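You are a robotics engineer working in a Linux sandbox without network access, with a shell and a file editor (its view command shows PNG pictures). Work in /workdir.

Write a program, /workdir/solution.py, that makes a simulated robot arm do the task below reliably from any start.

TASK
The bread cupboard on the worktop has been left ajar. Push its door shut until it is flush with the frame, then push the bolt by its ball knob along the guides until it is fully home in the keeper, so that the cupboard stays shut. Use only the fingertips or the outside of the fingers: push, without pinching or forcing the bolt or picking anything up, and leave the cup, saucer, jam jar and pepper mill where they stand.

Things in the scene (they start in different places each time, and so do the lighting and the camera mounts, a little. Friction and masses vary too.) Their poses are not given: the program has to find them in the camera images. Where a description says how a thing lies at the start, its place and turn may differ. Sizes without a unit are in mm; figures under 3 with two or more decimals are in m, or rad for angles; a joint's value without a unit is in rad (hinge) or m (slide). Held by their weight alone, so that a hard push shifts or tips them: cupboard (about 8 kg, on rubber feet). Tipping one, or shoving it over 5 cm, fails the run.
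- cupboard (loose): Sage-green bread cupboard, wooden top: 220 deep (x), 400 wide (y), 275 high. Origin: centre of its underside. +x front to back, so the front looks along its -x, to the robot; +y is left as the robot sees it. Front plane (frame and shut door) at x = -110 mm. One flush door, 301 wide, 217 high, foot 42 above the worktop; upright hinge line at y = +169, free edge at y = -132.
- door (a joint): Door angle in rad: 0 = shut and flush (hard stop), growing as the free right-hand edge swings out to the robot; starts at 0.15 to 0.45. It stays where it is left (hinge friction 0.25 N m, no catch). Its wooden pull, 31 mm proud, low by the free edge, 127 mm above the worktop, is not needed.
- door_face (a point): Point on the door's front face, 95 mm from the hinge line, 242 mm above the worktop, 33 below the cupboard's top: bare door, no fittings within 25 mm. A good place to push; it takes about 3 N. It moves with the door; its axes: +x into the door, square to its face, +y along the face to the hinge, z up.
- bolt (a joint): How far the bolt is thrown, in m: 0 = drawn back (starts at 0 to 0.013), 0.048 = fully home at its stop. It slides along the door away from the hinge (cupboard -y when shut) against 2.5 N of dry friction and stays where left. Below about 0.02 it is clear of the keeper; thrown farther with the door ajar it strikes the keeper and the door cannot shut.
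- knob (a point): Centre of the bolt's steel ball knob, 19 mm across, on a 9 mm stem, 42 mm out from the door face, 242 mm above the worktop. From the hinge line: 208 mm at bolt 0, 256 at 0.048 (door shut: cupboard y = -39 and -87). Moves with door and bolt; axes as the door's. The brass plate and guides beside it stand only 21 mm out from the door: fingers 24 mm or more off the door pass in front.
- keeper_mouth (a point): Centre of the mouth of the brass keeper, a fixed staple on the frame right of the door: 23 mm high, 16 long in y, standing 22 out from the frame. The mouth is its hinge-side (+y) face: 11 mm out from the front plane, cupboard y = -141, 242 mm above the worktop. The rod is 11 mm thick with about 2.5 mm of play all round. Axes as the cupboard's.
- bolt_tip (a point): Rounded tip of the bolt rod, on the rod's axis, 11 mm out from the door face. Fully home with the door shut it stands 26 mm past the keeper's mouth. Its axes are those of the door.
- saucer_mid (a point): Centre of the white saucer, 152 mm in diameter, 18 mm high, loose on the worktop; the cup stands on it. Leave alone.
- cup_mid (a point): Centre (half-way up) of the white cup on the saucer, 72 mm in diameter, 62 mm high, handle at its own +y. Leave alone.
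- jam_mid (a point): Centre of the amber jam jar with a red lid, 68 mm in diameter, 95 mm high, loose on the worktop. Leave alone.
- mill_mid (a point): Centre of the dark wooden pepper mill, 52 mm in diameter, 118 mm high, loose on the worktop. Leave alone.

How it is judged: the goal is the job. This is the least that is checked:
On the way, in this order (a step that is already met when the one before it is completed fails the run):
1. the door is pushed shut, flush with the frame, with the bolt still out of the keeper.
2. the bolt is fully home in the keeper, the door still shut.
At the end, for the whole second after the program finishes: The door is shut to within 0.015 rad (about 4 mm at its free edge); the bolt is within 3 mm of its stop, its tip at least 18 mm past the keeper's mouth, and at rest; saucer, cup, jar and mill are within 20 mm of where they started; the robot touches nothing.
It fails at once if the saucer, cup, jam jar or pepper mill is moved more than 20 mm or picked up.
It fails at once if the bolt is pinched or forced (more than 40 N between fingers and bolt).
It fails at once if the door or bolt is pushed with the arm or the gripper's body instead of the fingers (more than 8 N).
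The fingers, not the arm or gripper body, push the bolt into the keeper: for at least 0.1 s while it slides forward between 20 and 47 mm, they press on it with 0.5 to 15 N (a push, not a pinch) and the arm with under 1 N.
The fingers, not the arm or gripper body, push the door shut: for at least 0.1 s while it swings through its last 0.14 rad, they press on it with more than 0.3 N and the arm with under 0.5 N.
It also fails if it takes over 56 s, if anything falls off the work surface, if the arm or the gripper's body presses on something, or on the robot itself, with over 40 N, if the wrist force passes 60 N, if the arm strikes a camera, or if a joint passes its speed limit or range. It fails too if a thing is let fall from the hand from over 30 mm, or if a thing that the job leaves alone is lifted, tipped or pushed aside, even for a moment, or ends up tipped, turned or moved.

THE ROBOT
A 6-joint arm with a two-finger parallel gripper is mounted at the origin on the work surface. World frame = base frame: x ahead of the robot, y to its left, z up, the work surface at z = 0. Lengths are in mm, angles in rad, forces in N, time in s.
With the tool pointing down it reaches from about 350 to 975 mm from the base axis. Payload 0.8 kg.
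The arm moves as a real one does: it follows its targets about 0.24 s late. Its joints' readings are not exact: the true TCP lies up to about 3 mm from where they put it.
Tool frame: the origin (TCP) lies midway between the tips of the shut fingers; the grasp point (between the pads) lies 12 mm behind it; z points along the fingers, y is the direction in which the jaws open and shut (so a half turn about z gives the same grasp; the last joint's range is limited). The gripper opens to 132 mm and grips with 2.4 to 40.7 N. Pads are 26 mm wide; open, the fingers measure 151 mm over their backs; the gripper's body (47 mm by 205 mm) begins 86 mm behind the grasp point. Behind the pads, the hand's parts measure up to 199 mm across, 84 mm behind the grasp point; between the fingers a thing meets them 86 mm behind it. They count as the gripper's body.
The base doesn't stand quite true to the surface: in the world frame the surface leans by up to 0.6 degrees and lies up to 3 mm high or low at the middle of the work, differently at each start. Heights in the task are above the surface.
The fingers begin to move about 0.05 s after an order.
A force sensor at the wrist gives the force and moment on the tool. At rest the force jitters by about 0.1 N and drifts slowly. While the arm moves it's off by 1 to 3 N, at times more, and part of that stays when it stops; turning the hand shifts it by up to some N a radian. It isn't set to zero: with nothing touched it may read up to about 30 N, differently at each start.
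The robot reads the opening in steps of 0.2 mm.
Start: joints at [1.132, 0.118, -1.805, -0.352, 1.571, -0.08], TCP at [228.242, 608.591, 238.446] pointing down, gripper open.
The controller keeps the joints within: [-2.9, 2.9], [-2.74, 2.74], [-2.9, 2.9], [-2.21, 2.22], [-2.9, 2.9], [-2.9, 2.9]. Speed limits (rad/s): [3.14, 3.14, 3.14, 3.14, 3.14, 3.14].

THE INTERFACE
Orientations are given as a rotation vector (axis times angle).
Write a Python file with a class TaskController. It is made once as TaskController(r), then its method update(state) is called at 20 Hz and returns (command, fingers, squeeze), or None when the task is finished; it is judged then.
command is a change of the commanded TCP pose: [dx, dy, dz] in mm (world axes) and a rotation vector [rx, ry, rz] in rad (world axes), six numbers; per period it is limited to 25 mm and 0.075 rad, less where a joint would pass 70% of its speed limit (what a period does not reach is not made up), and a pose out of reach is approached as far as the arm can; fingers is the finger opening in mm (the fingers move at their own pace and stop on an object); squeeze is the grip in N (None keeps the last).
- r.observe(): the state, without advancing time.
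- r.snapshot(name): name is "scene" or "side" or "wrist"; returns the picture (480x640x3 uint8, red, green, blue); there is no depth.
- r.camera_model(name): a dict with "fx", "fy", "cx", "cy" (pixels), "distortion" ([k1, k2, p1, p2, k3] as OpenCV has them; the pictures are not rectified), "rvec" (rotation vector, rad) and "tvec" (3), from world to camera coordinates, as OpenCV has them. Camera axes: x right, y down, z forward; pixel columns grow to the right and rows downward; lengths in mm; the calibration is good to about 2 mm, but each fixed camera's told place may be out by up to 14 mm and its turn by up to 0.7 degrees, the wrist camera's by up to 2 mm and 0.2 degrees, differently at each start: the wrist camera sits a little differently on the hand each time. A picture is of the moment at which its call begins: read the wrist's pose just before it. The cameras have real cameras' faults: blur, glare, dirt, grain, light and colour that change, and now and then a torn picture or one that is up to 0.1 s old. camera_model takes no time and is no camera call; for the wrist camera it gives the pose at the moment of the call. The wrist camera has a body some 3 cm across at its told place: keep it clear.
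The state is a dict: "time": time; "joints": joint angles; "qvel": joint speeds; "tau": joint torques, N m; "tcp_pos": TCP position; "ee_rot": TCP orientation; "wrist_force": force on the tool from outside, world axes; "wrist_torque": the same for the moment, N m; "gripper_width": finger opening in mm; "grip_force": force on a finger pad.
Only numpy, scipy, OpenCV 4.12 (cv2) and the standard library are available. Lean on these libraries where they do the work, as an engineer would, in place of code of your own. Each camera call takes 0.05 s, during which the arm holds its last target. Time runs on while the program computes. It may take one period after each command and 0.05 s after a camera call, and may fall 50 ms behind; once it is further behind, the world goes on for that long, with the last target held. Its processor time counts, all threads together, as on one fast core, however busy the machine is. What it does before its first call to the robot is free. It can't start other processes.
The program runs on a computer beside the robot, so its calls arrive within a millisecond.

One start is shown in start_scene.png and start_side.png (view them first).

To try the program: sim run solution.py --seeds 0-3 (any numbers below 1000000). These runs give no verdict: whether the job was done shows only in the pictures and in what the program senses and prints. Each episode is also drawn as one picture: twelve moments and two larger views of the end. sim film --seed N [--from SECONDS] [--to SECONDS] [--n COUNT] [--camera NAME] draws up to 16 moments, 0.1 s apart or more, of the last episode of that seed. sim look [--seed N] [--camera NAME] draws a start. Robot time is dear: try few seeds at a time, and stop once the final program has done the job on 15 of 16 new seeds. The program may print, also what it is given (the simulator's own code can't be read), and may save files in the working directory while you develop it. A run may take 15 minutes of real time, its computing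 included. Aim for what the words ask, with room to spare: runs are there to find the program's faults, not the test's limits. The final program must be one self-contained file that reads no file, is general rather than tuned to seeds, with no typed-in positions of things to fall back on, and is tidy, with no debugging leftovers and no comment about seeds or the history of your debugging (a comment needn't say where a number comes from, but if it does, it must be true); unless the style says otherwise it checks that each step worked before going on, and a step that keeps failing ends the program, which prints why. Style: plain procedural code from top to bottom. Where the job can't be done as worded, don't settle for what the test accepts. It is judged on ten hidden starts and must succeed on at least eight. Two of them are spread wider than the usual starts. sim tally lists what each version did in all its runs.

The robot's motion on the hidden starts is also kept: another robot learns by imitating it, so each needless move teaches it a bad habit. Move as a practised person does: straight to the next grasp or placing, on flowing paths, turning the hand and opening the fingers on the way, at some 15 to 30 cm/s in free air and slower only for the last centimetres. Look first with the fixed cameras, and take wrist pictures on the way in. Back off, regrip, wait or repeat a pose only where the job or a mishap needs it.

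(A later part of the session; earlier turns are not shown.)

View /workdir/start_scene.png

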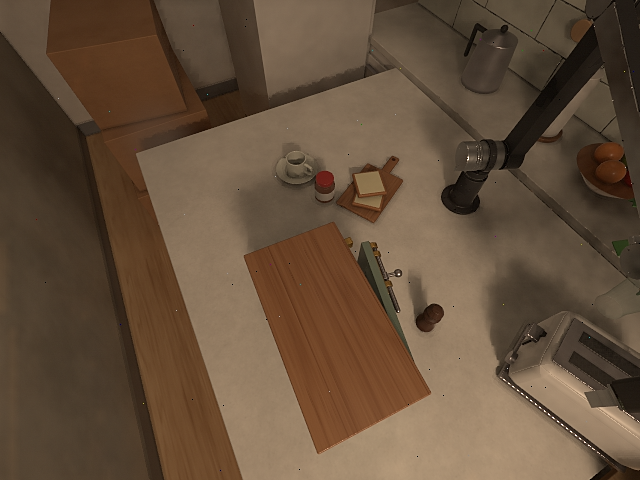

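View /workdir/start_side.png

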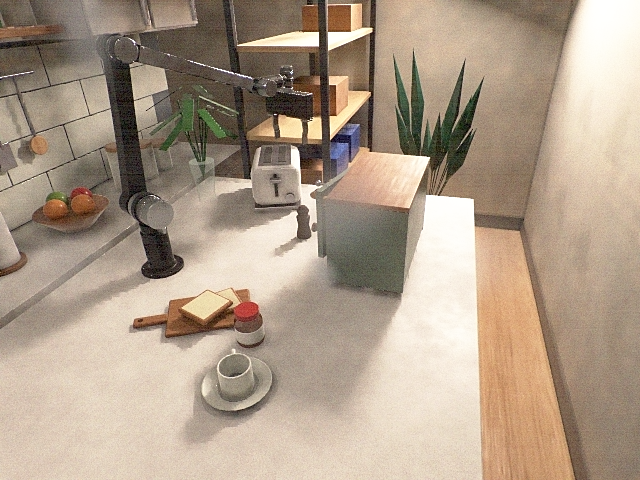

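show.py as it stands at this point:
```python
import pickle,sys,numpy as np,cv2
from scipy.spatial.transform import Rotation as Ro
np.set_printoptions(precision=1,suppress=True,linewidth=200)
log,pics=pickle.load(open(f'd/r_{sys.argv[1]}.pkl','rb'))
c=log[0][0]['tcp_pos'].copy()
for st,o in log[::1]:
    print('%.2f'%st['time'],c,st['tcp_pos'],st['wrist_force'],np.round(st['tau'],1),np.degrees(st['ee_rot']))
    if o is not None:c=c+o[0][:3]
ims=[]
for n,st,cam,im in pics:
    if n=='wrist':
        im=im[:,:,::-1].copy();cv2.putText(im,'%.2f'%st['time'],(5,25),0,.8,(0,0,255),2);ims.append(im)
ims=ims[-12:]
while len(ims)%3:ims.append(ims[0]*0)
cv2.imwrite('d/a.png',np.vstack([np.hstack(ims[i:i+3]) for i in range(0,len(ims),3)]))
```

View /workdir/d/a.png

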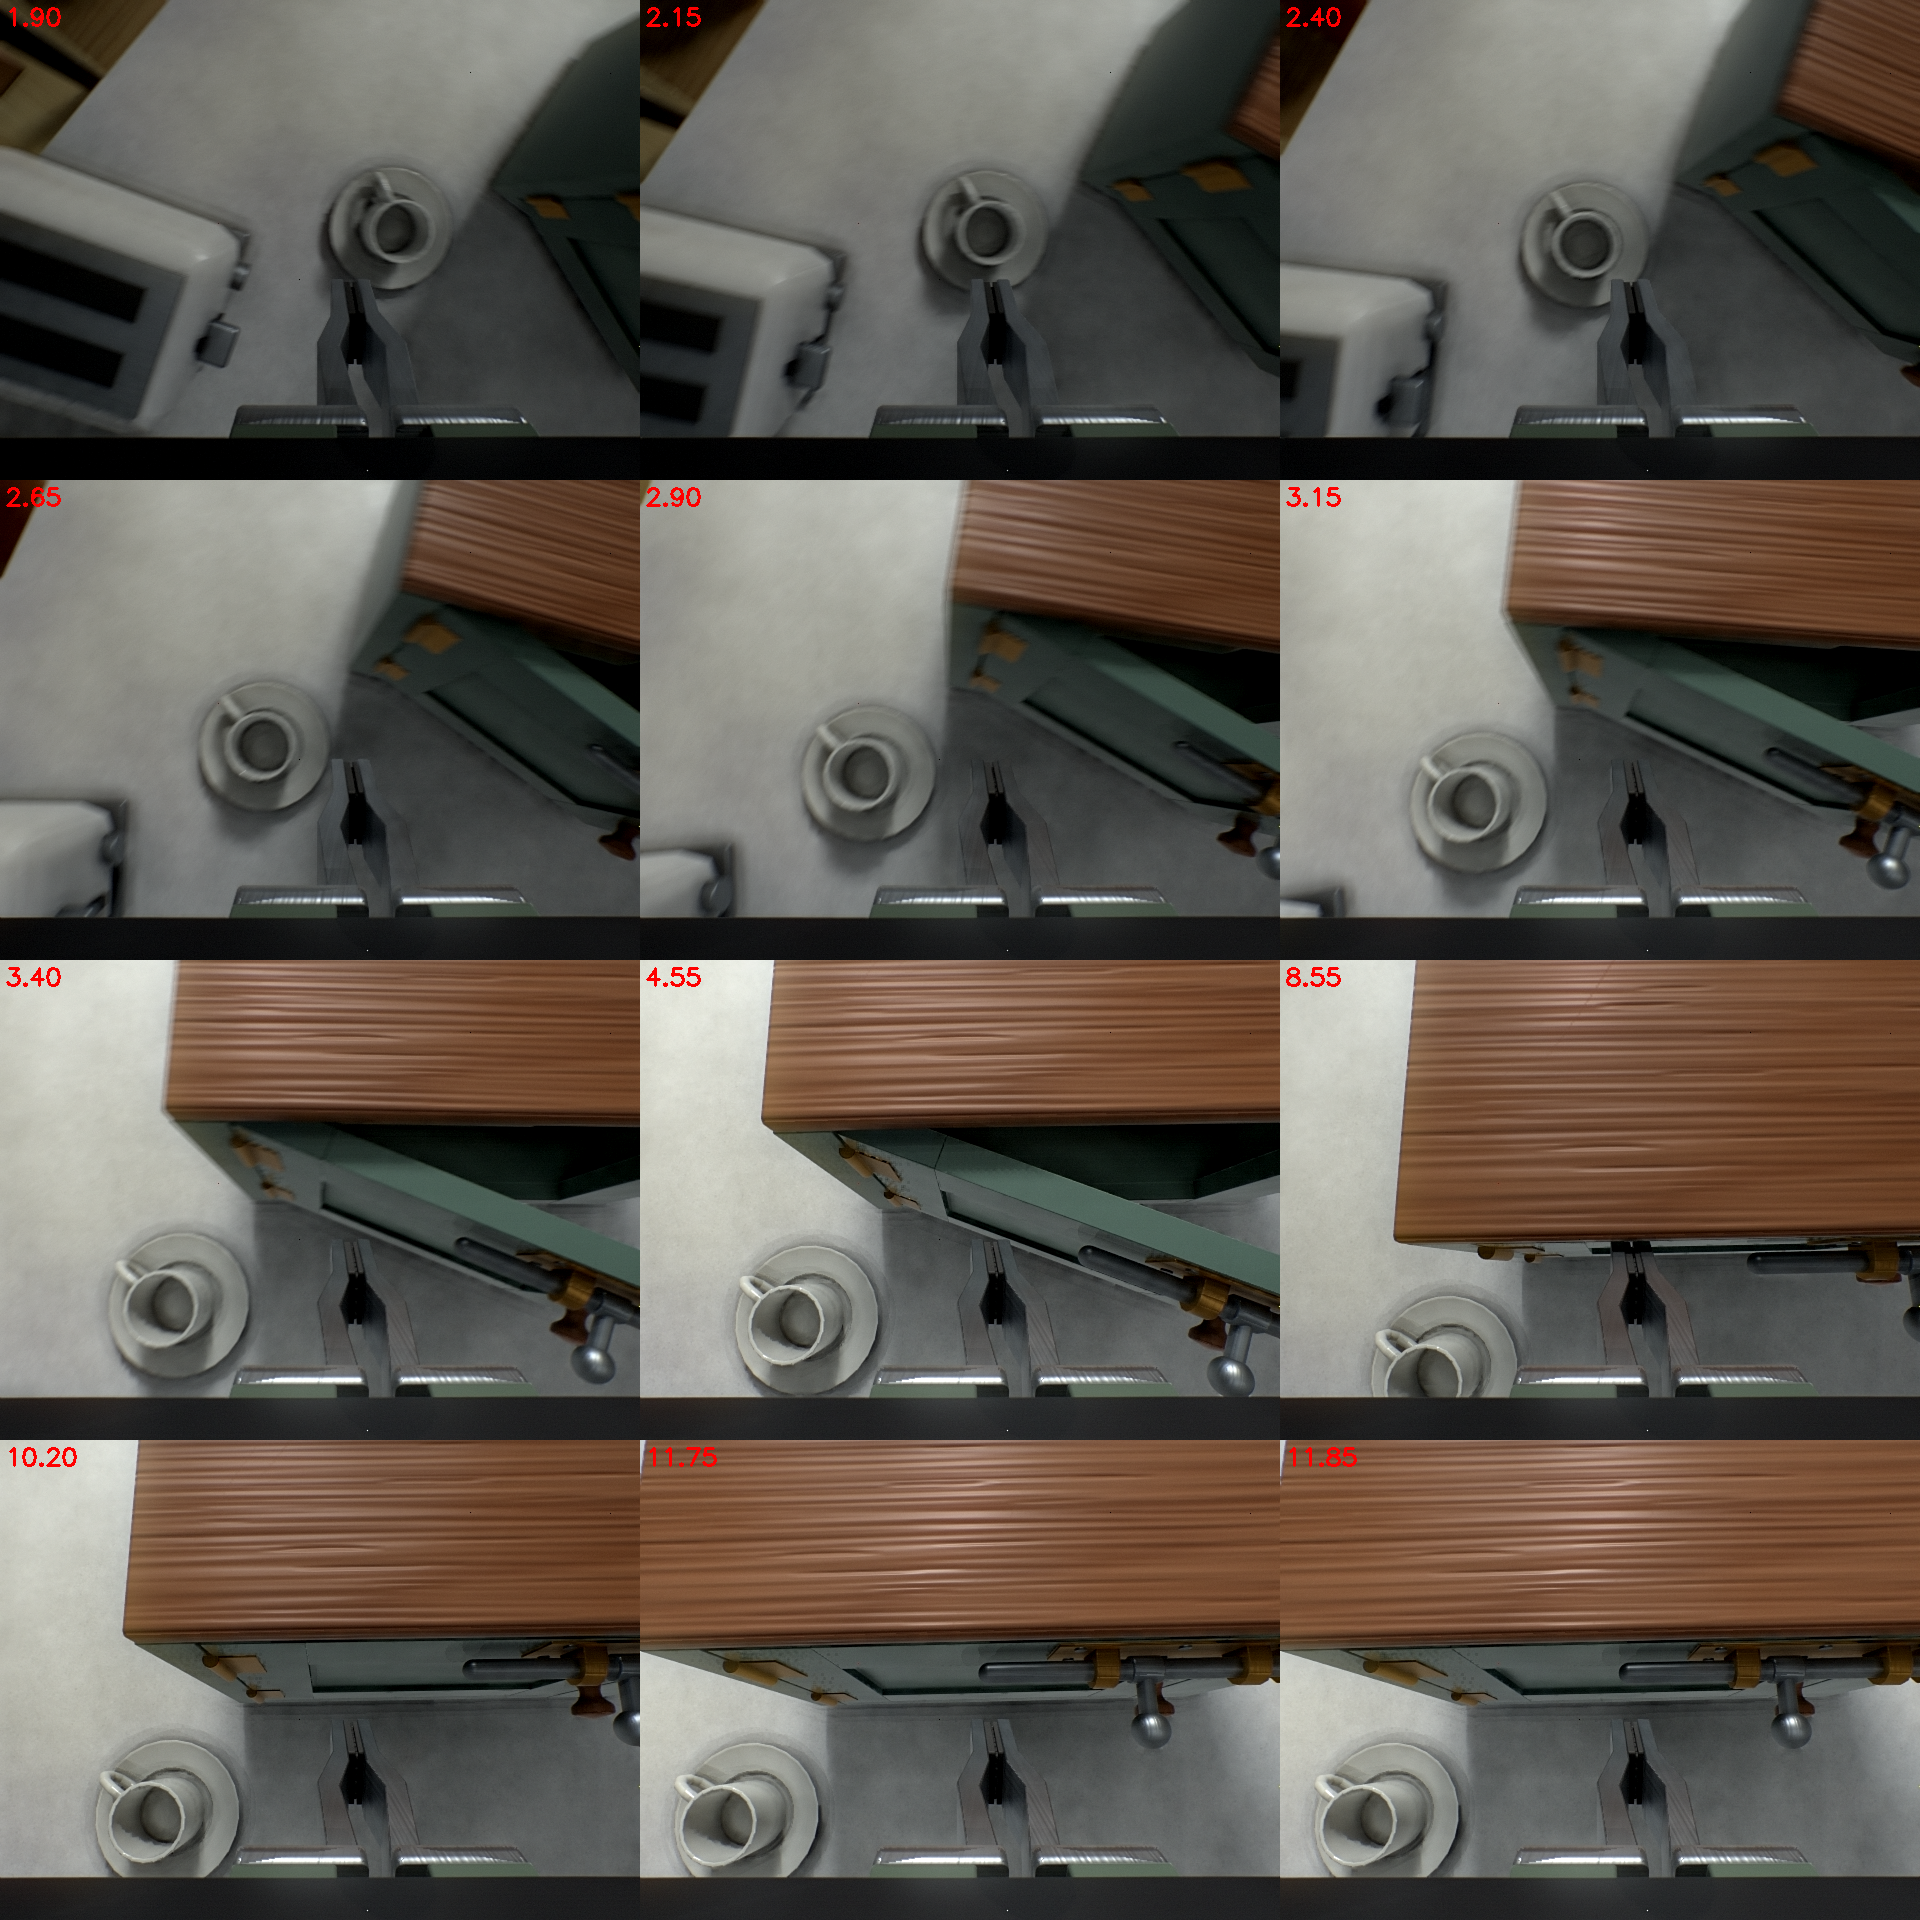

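```bash
cd /workdir; cat > vis2.py <<'E'

SLAB=12.
def rays(cam, pixels):
    K=np.array([[cam['fx'],0,cam['cx']],[0,cam['fy'],cam['cy']],[0,0,1]])
    R=Rotation.from_rotvec(cam['rvec']).as_matrix()
    xy=cv2.undistortPoints(np.asarray(pixels,float).reshape(-1,1,2),K,cam['distortion'])[:,0]
    return -R.T@cam['tvec'], np.c_[xy,np.ones(len(xy))]@R

def edges(cam,red,pose,reach):
    n=np.repeat([[-1,0,0],[1,0,0],[0,1,0],[0,-1,0]],[40,40,22,22],0).astype(float)
    al=np.r_[np.tile(np.linspace(-190,190,40),2),np.tile(np.linspace(-100,100,22),2)]
    half=abs(n)@[HALF_DEPTH,HALF_WIDTH,0]
    base=n*half[:,None]+abs(n)[:,[1,0,2]]*al[:,None]+[0,0,TOP_Z]
    off=np.arange(-reach-5,reach+5,.5)
    P=to_world(pose,base[:,None]+off[None,:,None]*n[:,None])+[0,0,pose[3]]
    uv=project(cam,P)
    prof=cv2.remap(red,uv,None,cv2.INTER_LINEAR,borderValue=np.nan)
    from scipy.ndimage import gaussian_filter1d
    drop=np.nan_to_num(-gaussian_filter1d(prof,3,axis=1,order=1,truncate=3))*7.5
    k=drop.argmax(1);i=np.arange(len(k))
    ok=(drop[i,k]>0.08)&np.isfinite(prof).all(1)
    if not ok.any(): return np.zeros((0,9)),[]
    o,d=rays(cam,uv[i,k][ok])
    return np.c_[np.tile(o,(len(d),1)),d,n[ok]],uv[i,k][ok]

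def miss(pose,E,slab=SLAB):
    o,d,n=E[:,:3],E[:,3:6],E[:,6:]
    out=[((to_cupboard(pose,o+d*((z+pose[3]-o[:,2])/d[:,2])[:,None]))*n).sum(1) for z in (TOP_Z,TOP_Z-slab)]
    return np.minimum(*out)-abs(n)@[HALF_DEPTH,HALF_WIDTH,0]

def fit(E,prior,sig):
    return least_squares(lambda p:np.r_[miss(p,E),(p-prior)/sig],prior,loss='soft_l1',x_scale=[1,1,.005,1]).x
E
cat vis.py vis2.py > v.py; cat > t4.py <<'E'
from v import *
import pickle,sys
np.set_printoptions(precision=3,suppress=True,linewidth=200)
log,pics=pickle.load(open(f'd/r_{sys.argv[1]}.pkl','rb'))
_,_,cam,im=pics[0];red=redness(im);p=np.r_[find_top(cam,red)[1],0]
E,uv=edges(cam,red,p,12);p=fit(E,p,np.array([20,20,.1,10]));print(p,len(E),np.median(abs(miss(p,E))))
Es=[];ims=[]
for n,st,cam,im in pics:
    if n!='wrist':continue
    E,uv=edges(cam,redness(im),p,22)
    if len(E)<5:continue
    Es.append((st['time'],E));im=im[:,:,::-1].copy()
    for u in uv:cv2.circle(im,tuple(int(round(x)) for x in u),2,(0,255,0),-1)
    ims.append(im)
A=np.vstack([e for t,e in Es])
for slab in (0,6,9,12,16):
    q=least_squares(lambda p:miss(p,A,slab),p,loss='soft_l1');print(slab,q.x,q.cost)
q=fit(A,p,np.array([20,20,.1,10]))
for t,E in Es:
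    m=miss(q,E);print(t,[(k,int(s.sum()),round(float(np.median(m[s])),2),round(float(m[s].std()),2)) for k,s in(('f',E[:,6]<0),('l',E[:,7]>0)) if s.any()])
ims=ims[:6]
cv2.imwrite('d/a.png',np.vstack([np.hstack(ims[i:i+3]) for i in range(0,len(ims),3)]))
for st,o in log:
    if 7.45<st['time']<7.8:print(to_cupboard(q,st['tcp_pos']))
E
python3 t4.py 449426
```

View /workdir/d/a.png

```text
[674.915 116.07    0.12  -13.693] 124 0.27117796156283447
0 [669.144 126.612   0.128  -8.411] 2600.033466741973
6 [670.205 125.389   0.126  -5.684] 2588.111435039019
9 [670.728 124.802   0.125  -4.337] 2585.5522673697456
12 [671.23  124.222   0.125  -2.974] 2586.285556974856
16 [671.85  123.458   0.124  -1.144] 2594.2393265053074
2.15 [('f', 1, -2.82, 0.0), ('l', 1, 0.2, 0.0)]
2.4 [('f', 8, -0.79, 1.8), ('l', 7, 0.29, 0.39)]
2.65 [('f', 14, 0.81, 2.54), ('l', 6, -0.09, 0.51)]
2.9 [('f', 18, 0.44, 7.83), ('l', 7, -0.98, 0.18)]
3.15 [('f', 22, 0.05, 6.93), ('l', 8, -0.68, 0.15)]
3.4 [('f', 23, 1.49, 6.24), ('l', 9, -0.35, 0.14)]
4.55 [('f', 23, 0.16, 5.72), ('l', 9, 0.59, 0.19)]
8.55 [('f', 22, -0.7, 4.83), ('l', 14, 0.13, 0.17)]
10.2 [('f', 23, -0.74, 9.45), ('l', 10, 0.44, 0.14)]
11.75 [('f', 29, -0.35, 5.55)]
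11.85 [('f', 29, -0.33, 5.52)]
[-121.135   97.188  251.736]
[-120.643   97.216  251.624]
[-120.303   97.266  251.566]
[-120.015   97.298  251.524]
[-119.828   97.321  251.514]
[-119.8     97.323  251.531]
```

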